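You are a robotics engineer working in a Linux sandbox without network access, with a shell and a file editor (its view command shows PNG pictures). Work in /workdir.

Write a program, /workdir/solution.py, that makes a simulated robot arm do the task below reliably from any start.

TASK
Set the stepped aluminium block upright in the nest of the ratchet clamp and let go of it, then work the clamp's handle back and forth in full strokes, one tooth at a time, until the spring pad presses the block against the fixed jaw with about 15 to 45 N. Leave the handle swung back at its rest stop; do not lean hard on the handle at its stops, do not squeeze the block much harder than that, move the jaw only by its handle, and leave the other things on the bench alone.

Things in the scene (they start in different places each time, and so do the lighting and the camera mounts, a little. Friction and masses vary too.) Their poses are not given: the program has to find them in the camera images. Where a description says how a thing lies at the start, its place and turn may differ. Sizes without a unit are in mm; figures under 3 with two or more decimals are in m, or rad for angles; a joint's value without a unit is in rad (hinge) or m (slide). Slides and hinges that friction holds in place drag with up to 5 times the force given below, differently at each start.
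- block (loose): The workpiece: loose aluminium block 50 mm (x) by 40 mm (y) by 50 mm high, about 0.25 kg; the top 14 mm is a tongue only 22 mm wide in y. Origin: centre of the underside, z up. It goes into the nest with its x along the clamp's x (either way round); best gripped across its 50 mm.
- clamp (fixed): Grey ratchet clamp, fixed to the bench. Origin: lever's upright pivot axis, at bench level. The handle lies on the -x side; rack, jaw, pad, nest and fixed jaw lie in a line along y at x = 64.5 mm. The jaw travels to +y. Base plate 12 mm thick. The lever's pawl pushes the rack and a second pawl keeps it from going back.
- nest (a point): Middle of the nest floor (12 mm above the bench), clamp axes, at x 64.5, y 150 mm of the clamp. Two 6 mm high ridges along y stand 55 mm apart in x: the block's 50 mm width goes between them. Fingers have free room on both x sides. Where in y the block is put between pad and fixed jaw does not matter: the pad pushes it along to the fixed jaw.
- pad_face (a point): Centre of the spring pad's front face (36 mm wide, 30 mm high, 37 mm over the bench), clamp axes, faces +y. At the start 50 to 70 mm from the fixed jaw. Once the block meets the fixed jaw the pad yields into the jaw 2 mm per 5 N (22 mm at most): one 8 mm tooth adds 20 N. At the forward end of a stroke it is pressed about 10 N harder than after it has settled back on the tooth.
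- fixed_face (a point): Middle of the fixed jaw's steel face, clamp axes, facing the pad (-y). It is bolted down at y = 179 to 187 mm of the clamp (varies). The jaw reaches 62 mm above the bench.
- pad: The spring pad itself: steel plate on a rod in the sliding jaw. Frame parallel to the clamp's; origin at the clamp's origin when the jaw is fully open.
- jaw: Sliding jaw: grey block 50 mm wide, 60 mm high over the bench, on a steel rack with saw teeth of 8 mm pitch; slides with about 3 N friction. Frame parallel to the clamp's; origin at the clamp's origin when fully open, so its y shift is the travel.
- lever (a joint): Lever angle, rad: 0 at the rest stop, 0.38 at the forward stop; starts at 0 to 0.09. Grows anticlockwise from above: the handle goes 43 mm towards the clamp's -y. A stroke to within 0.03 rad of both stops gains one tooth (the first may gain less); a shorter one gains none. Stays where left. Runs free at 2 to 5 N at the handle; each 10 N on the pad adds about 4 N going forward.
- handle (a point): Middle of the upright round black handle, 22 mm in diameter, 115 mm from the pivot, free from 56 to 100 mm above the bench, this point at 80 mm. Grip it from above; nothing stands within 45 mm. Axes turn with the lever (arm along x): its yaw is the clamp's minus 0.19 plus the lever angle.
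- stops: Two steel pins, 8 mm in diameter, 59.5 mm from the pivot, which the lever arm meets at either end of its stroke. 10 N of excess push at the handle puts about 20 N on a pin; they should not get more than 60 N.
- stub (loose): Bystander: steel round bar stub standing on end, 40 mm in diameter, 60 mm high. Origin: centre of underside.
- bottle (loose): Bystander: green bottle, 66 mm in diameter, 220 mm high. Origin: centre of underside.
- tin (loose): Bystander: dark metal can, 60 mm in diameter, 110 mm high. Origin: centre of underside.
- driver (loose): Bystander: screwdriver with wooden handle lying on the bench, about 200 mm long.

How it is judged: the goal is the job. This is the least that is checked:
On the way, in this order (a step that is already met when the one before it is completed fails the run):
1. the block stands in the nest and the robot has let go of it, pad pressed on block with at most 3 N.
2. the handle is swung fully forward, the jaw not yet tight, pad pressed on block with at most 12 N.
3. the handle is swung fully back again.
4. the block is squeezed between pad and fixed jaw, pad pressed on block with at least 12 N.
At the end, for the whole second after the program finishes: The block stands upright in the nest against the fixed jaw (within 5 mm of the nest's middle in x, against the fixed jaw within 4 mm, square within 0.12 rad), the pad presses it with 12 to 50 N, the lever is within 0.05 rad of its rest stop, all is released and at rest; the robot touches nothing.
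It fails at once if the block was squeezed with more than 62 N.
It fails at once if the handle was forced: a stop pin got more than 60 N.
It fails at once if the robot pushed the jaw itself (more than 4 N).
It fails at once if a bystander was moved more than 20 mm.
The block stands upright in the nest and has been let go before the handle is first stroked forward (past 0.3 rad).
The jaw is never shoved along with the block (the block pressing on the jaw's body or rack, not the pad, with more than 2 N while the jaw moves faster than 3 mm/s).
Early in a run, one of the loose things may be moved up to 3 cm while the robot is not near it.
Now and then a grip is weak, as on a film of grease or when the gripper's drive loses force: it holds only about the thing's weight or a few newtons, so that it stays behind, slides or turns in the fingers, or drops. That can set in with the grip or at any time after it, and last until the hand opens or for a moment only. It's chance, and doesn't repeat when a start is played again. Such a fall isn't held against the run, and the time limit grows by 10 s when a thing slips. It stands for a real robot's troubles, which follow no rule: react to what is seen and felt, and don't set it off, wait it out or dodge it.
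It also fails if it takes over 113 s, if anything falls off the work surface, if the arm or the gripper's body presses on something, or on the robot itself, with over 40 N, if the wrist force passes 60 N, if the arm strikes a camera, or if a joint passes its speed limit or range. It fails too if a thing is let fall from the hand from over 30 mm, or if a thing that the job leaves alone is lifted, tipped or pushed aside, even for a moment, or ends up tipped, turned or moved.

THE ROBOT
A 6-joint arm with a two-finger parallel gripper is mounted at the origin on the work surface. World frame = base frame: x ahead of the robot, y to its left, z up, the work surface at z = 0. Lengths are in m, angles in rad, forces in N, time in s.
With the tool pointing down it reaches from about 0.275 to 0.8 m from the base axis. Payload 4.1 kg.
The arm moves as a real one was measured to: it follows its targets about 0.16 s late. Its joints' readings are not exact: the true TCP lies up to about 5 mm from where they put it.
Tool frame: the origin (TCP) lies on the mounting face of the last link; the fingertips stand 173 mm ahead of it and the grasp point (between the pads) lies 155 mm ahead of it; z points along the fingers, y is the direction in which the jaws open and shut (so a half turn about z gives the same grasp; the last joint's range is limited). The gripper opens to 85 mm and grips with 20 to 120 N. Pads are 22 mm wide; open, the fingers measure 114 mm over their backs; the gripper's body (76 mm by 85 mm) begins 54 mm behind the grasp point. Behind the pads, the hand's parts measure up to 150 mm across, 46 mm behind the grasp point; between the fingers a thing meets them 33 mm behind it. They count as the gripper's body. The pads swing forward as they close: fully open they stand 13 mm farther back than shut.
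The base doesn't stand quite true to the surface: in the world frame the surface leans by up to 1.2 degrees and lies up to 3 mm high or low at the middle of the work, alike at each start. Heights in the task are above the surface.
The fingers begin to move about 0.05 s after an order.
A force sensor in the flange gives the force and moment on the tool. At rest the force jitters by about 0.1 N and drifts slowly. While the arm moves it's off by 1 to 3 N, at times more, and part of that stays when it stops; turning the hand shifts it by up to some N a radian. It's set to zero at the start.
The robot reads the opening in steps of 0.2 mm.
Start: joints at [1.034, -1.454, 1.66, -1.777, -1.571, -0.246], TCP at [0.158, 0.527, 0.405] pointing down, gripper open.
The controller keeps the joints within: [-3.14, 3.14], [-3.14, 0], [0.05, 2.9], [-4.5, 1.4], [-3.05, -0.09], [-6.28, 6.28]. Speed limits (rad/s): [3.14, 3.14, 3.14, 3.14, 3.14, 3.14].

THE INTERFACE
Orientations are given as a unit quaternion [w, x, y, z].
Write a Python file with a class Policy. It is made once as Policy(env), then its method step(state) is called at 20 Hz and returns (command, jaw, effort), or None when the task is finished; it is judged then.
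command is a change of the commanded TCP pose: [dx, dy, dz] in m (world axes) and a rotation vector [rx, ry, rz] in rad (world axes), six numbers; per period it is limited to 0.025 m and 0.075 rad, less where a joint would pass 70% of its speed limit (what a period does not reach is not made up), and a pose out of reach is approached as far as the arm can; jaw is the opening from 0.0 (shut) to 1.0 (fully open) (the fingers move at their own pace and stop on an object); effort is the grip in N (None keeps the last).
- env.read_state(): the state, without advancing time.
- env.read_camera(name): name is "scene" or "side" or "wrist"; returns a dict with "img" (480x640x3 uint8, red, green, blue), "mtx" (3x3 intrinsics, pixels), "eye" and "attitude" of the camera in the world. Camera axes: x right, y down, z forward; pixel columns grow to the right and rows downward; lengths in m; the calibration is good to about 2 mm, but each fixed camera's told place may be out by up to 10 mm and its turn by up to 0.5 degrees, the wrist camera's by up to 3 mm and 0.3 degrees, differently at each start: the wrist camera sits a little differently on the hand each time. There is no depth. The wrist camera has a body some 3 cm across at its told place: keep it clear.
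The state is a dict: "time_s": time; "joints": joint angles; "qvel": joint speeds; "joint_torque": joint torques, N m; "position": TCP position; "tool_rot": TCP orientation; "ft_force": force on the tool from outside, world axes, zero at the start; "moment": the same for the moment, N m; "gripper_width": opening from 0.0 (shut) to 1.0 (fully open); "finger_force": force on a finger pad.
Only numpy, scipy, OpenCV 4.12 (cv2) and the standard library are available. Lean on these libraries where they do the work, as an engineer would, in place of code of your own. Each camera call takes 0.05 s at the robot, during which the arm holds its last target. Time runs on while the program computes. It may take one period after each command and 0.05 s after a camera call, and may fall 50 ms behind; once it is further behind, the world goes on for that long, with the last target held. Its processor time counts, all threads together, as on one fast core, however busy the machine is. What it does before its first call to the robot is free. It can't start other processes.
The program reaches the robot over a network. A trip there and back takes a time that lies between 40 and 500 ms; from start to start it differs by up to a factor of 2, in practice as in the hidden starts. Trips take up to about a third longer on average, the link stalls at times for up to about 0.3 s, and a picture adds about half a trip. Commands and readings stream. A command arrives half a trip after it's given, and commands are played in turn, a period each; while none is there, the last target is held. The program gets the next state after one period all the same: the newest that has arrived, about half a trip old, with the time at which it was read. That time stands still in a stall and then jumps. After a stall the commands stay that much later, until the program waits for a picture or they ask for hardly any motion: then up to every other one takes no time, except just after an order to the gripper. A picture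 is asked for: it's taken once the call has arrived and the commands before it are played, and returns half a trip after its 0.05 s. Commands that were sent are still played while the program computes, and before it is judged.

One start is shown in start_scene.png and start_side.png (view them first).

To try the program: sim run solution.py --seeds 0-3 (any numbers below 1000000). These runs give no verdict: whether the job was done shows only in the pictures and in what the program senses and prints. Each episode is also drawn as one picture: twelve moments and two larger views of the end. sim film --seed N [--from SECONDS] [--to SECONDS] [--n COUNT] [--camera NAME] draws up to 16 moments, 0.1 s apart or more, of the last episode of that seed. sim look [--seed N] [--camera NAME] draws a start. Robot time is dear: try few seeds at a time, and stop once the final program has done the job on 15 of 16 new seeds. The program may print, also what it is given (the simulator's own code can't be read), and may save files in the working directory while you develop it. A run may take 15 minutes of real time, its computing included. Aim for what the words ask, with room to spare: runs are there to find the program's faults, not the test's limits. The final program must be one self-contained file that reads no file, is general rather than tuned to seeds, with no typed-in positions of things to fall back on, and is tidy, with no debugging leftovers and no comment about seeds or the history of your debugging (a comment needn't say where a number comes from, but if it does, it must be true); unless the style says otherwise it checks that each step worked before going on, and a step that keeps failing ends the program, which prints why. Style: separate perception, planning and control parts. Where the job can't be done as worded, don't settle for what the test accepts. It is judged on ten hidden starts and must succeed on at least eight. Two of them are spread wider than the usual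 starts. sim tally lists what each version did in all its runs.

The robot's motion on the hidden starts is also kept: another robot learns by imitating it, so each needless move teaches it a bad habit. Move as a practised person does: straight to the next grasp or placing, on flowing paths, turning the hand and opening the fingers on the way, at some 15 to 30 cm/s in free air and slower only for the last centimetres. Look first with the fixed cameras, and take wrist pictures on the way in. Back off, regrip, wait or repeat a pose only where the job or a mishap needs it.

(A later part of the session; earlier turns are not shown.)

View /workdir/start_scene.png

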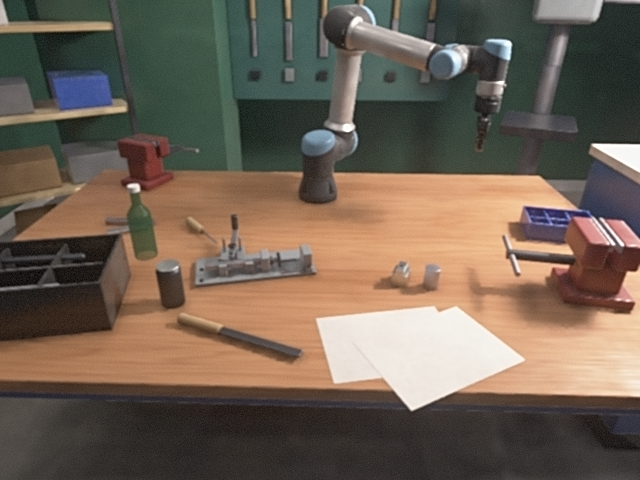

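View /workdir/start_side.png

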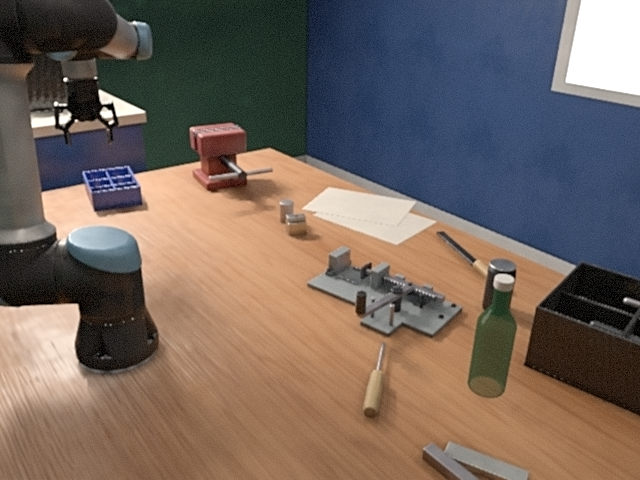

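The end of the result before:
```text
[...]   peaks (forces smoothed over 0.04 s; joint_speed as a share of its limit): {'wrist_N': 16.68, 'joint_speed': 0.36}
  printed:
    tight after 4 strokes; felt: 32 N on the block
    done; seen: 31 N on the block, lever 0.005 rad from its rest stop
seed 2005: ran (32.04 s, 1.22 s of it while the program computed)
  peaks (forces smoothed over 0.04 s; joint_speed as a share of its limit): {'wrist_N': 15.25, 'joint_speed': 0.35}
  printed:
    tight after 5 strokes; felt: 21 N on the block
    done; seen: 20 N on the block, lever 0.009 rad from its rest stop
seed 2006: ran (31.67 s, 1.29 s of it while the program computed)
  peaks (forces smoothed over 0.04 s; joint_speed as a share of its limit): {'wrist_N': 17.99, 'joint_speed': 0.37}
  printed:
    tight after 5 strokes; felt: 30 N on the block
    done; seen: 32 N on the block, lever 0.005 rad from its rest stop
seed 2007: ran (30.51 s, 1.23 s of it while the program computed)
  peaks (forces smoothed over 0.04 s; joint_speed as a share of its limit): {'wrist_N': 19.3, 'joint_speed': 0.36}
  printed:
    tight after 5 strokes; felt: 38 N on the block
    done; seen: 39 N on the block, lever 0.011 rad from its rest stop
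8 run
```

```bash
cd /workdir; sim run solution.py --seeds 2008-2015 | tee dev/final_c.txt | grep -v drawn; python3 - <<'E'
import cv2,re,numpy as np
fs=re.findall(r'picture: (\S+)',open('dev/final_b.txt').read()+open('dev/final_c.txt').read())
ims=[cv2.imread(f) for f in fs]
g=lambda L,n:np.vstack([np.hstack(L[i:i+n]) for i in range(0,len(L),n)])
cv2.imwrite('pics/a.png',g([cv2.resize(i[675:,:600],(480,366)) for i in ims],4))
cv2.imwrite('pics/b.png',g([cv2.resize(np.vstack([i[75:165,50:240],i[525:615,950:1140]]),None,fx=2.5,fy=2.5,interpolation=cv2.INTER_CUBIC) for i in ims],4))
E
sim film --seed 2003 --from 4.5 --to 12 --n 16 --camera side; sim tally | tail -30
```

View /workdir/pics/a.png

View /workdir/pics/b.png

```text
seed 2008: ran (31.87 s, 1.27 s of it while the program computed)
  peaks (forces smoothed over 0.04 s; joint_speed as a share of its limit): {'wrist_N': 12.84, 'joint_speed': 0.37}
  printed:
    tight after 5 strokes; felt: 35 N on the block
    done; seen: 36 N on the block, lever 0.010 rad from its rest stop
seed 2009: ran (28.32 s, 1.39 s of it while the program computed)
  peaks (forces smoothed over 0.04 s; joint_speed as a share of its limit): {'wrist_N': 14.65, 'joint_speed': 0.36}
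  printed:
    tight after 4 strokes; felt: 27 N on the block
    done; seen: 28 N on the block, lever 0.011 rad from its rest stop
seed 2010: ran (26.26 s, 1.56 s of it while the program computed)
  peaks (forces smoothed over 0.04 s; joint_speed as a share of its limit): {'wrist_N': 14.01, 'joint_speed': 0.37}
  printed:
    tight after 3 strokes; felt: 20 N on the block
    done; seen: 22 N on the block, lever 0.004 rad from its rest stop
seed 2011: ran (27.04 s, 1.18 s of it while the program computed)
  peaks (forces smoothed over 0.04 s; joint_speed as a share of its limit): {'wrist_N': 13.54, 'joint_speed': 0.36}
  printed:
    tight after 4 strokes; felt: 24 N on the block
    done; seen: 24 N on the block, lever 0.013 rad from its rest stop
seed 2012: ran (26.52 s, 1.18 s of it while the program computed)
  peaks (forces smoothed over 0.04 s; joint_speed as a share of its limit): {'wrist_N': 18.83, 'joint_speed': 0.36}
  printed:
    tight after 4 strokes; felt: 34 N on the block
    done; seen: 35 N on the block, lever 0.004 rad from its rest stop
seed 2013: ran (25.85 s, 1.3 s of it while the program computed)
  peaks (forces smoothed over 0.04 s; joint_speed as a share of its limit): {'wrist_N': 22.34, 'joint_speed': 0.36}
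  printed:
    tight after 3 strokes; felt: 23 N on the block
    done; seen: 21 N on the block, lever 0.012 rad from its rest stop
seed 2014: ran (29.34 s, 1.16 s of it while the program computed)
  peaks (forces smoothed over 0.04 s; joint_speed as a share of its limit): {'wrist_N': 17.68, 'joint_speed': 0.37}
  printed:
    tight after 4 strokes; felt: 29 N on the block
    done; seen: 32 N on the block, lever 0.006 rad from its rest stop
seed 2015: ran (29.36 s, 1.28 s of it while the program computed)
  peaks (forces smoothed over 0.04 s; joint_speed as a share of its limit): {'wrist_N': 21.84, 'joint_speed': 0.36}
  printed:
    tight after 4 strokes; felt: 26 N on the block
    done; seen: 33 N on the block, lever 0.009 rad from its rest stop
8 run
picture: /workdir/pics/part_0_2003.png
versions 1-4: 46 runs
version 5, dev/traced.py: 10 runs, on seeds 5-14; peak wrist force 22 N, highest fall 0 mm, largest shift of a thing to be left alone 0 mm
version 6, dev/traced.py: 1 runs, on seeds 15; peak wrist force 11 N, highest fall 0 mm, largest shift of a thing to be left alone 0 mm
version 7, dev/traced.py: 1 runs, on seeds 16; peak wrist force 16 N, highest fall 57 mm, largest shift of a thing to be left alone 0 mm
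version 8, dev/traced.py: 1 runs, on seeds 17; peak wrist force 13 N, highest fall 47 mm, largest shift of a thing to be left alone 0 mm
version 9, dev/traced.py: 1 runs, on seeds 8; peak wrist force 16 N, highest fall 0 mm, largest shift of a thing to be left alone 0 mm
version 10, dev/traced.py: 6 runs, on seeds 18-23; peak wrist force 18 N, highest fall 0 mm, largest shift of a thing to be left alone 0 mm
version 11, dev/traced.py: 1 runs, on seeds 15; peak wrist force 26 N, highest fall 19 mm, largest shift of a thing to be left alone 0 mm
version 12, dev/traced.py: 1 runs, on seeds 28; peak wrist force 52 N, highest fall 41 mm, largest shift of a thing to be left alone 0 mm
version 13, dev/traced.py: 1 runs, on seeds 28; peak wrist force 13 N, highest fall 36 mm, largest shift of a thing to be left alone 0 mm
version 14, solution.py: 8 runs, on seeds 1000-1007; peak wrist force 23 N, highest fall 0 mm, largest shift of a thing to be left alone 0 mm
version 15, dev/traced.py: 1 runs, on seeds 1004; peak wrist force 6 N, highest fall 0 mm, largest shift of a thing to be left alone 0 mm
version 16, solution.py as it stands: 17 runs, on seeds 1004,2000-2015; peak wrist force 22 N, highest fall 0 mm, largest shift of a thing to be left alone 0 mm
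```

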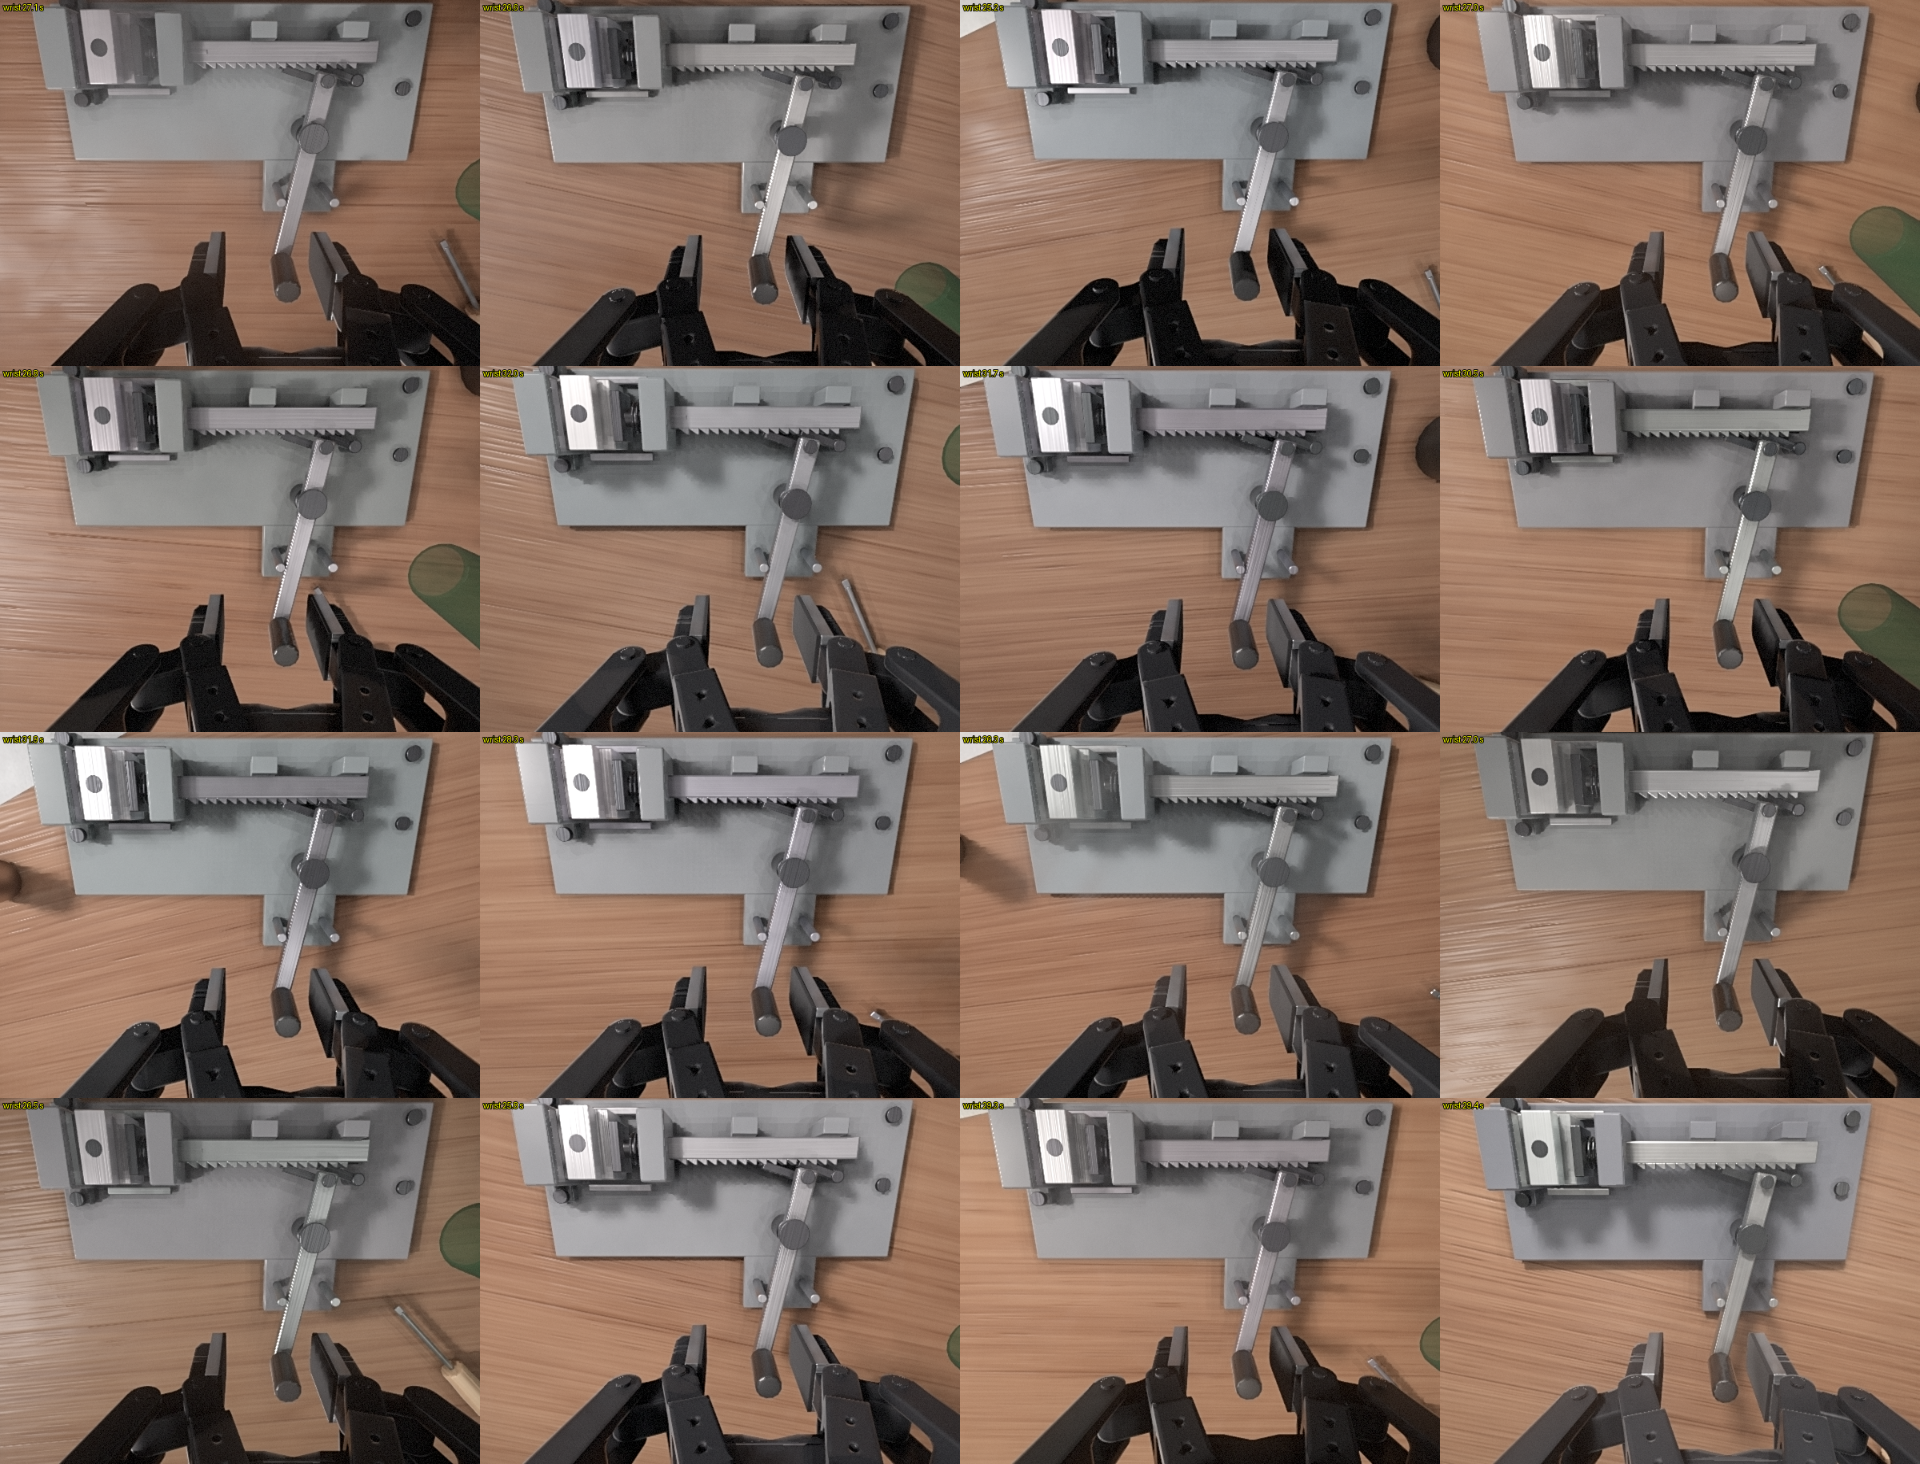

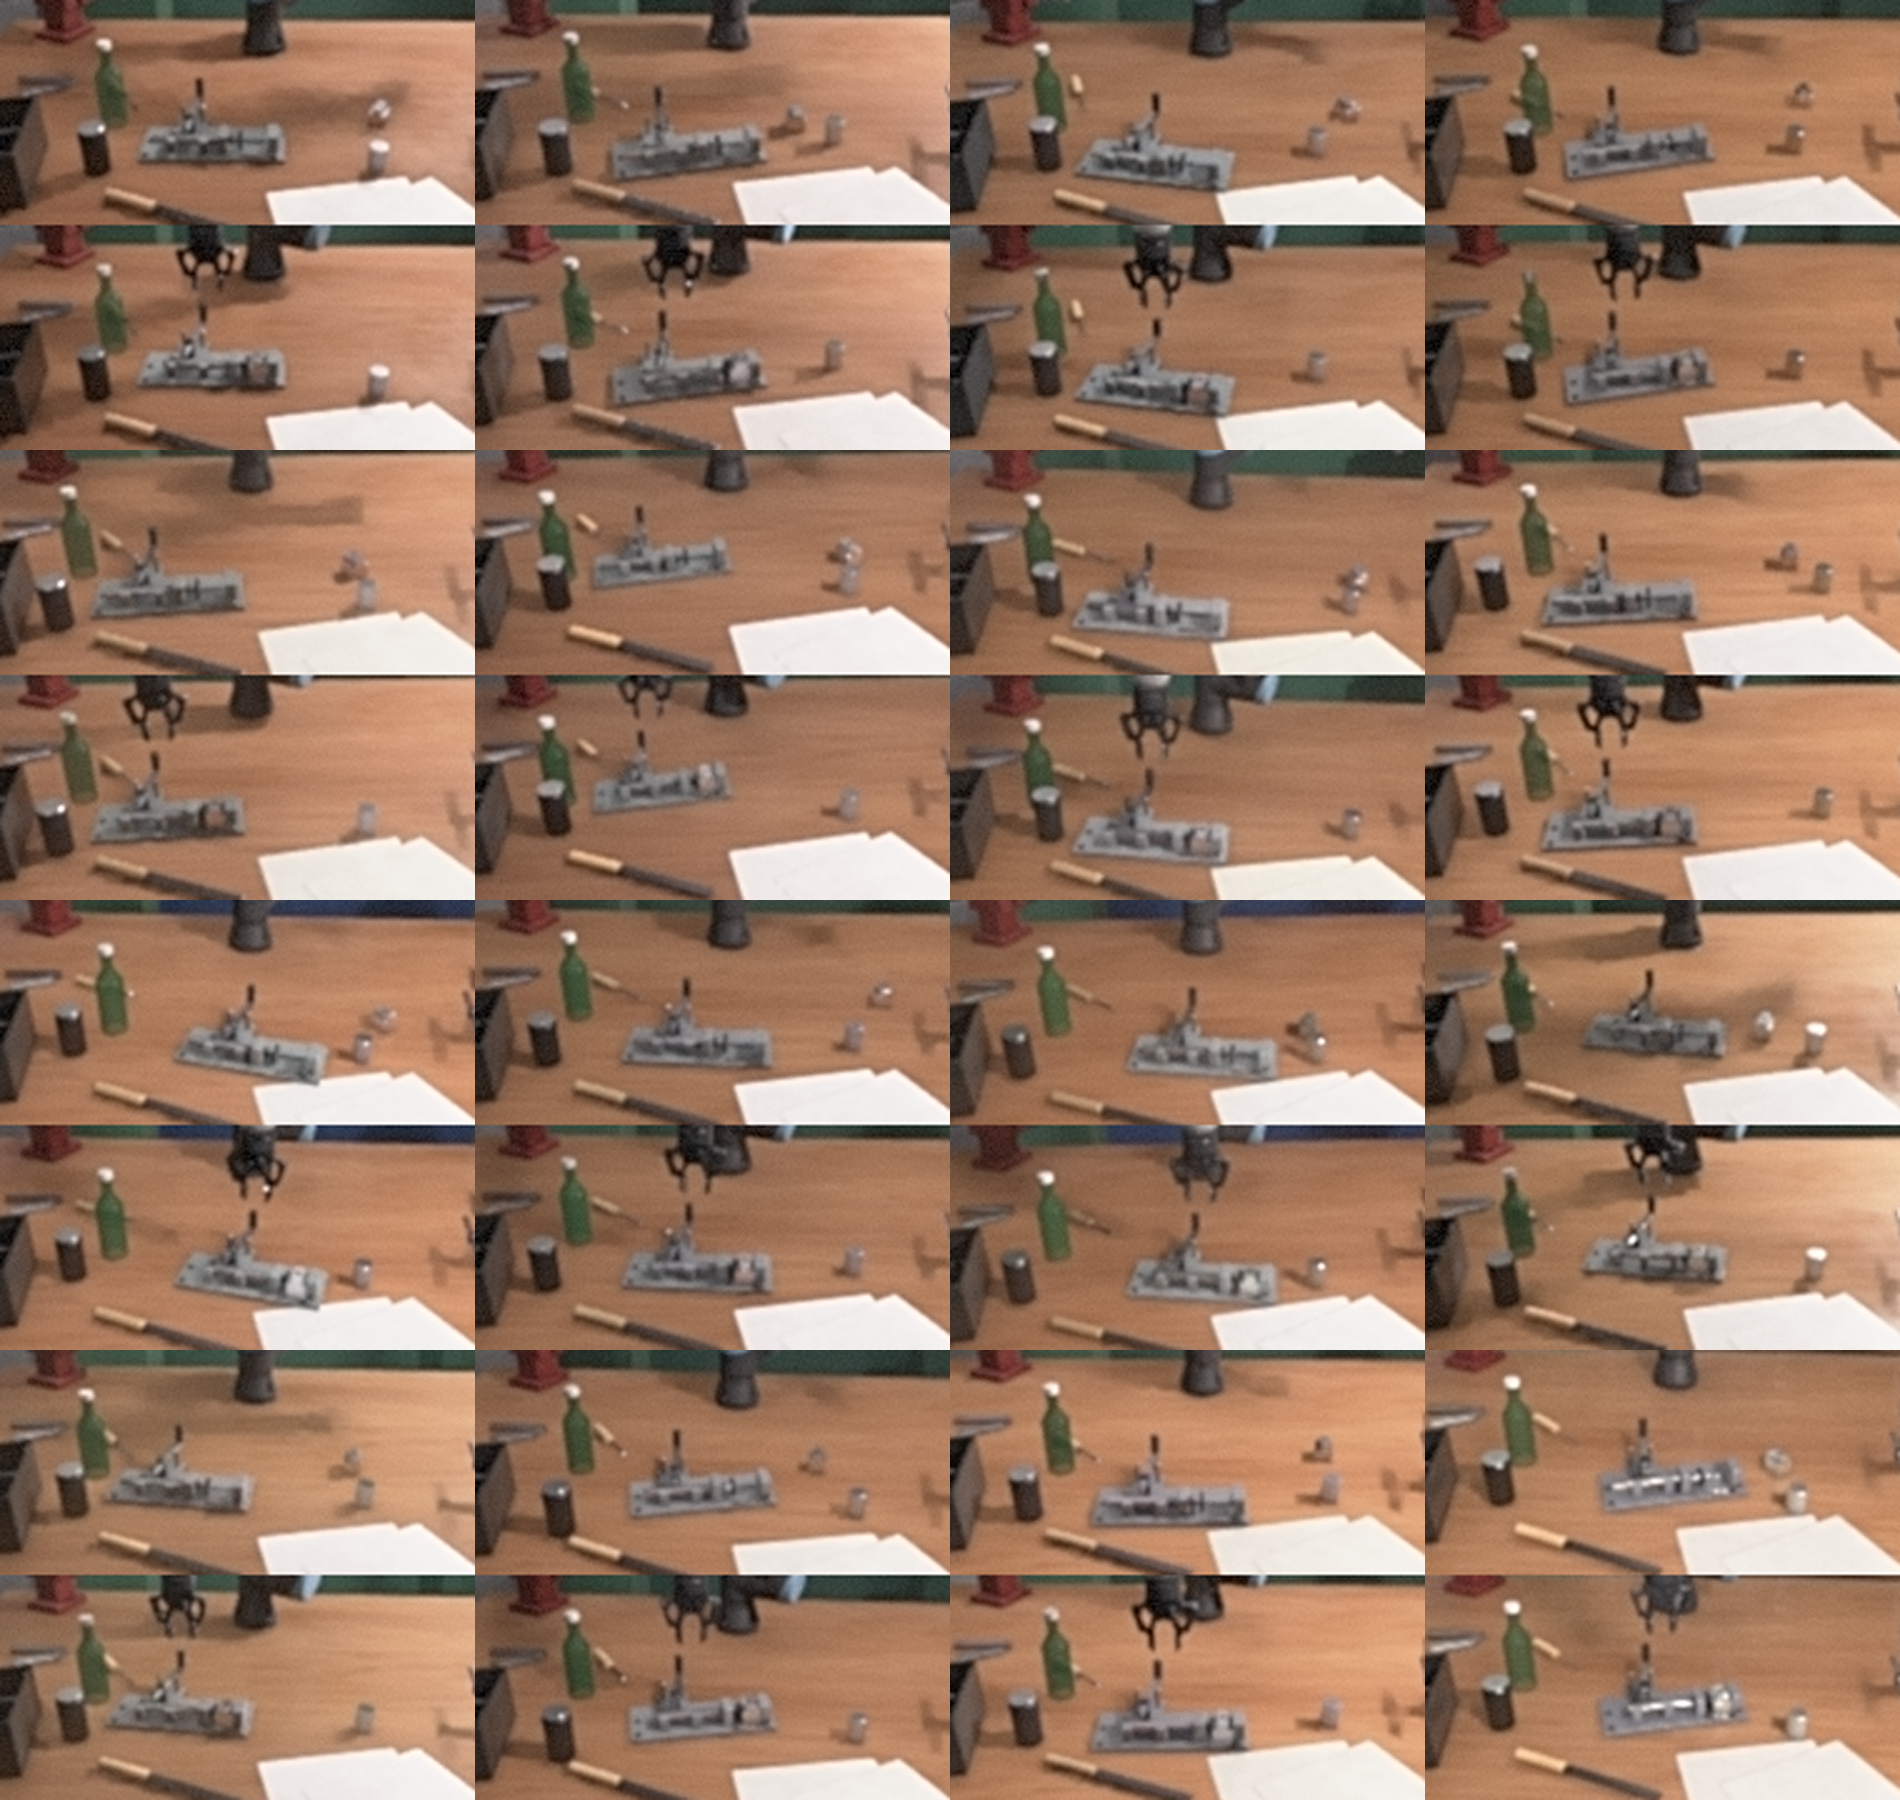

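View /workdir/pics/part_0_2003.png

```bash
cd /workdir; grep -nE "seed|pickle|open\(|debug|TODO|^import|^from" solution.py; python3 - <<'E'
import ast,re
s=open('solution.py').read();t=ast.parse(s)
names={n.name for n in ast.walk(t) if isinstance(n,(ast.FunctionDef,ast.ClassDef))}|set(re.findall(r'^\s*([A-Z_]{3,}) =',s,re.M))
print('used once:',[n for n in names if len(re.findall(r'\b'+n+r'\b',s))<2])
E
```

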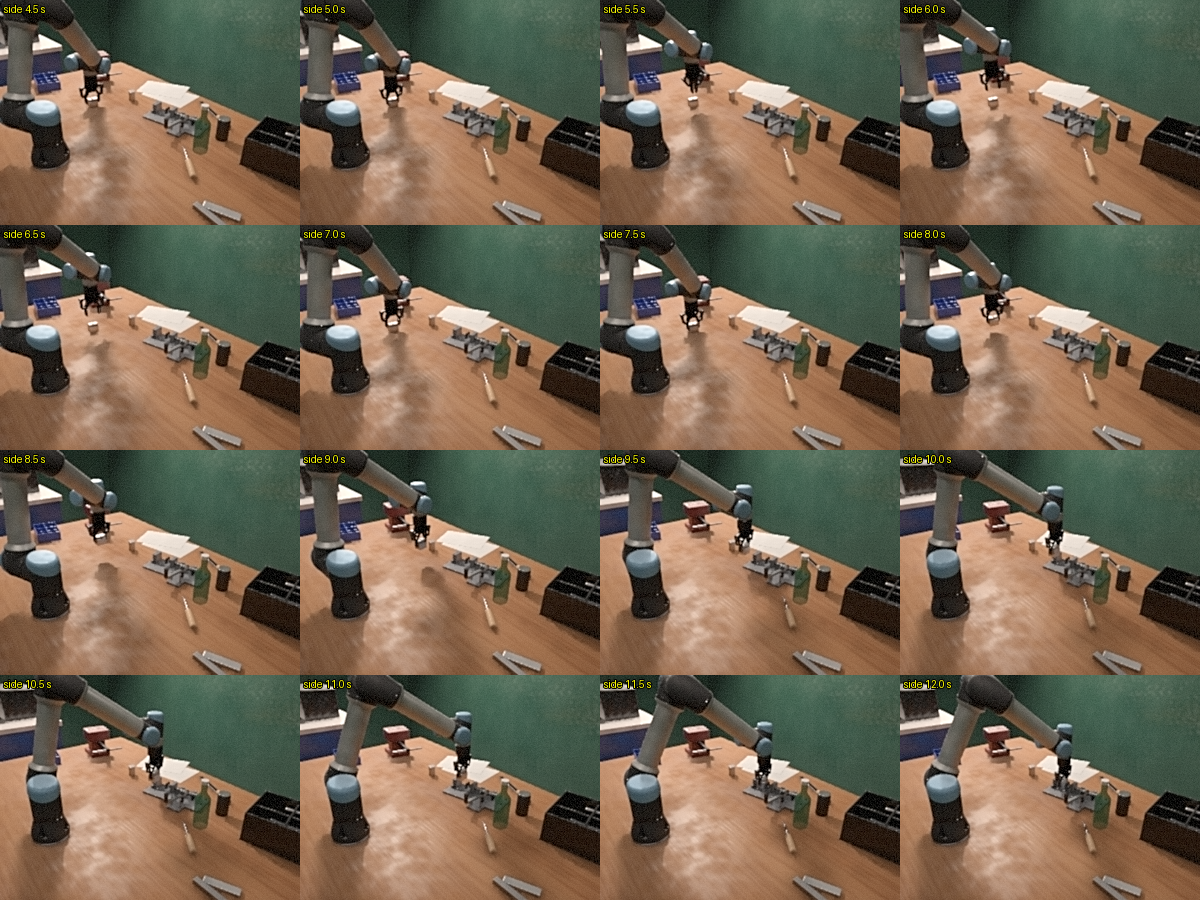

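```text
9:from collections import deque, namedtuple
10:from dataclasses import dataclass, replace
11:from functools import cached_property
13:import cv2
14:import numpy as np
15:from scipy.interpolate import BSpline
16:from scipy.optimize import least_squares
17:from scipy.spatial.transform import Rotation
used once: ['Policy']
```

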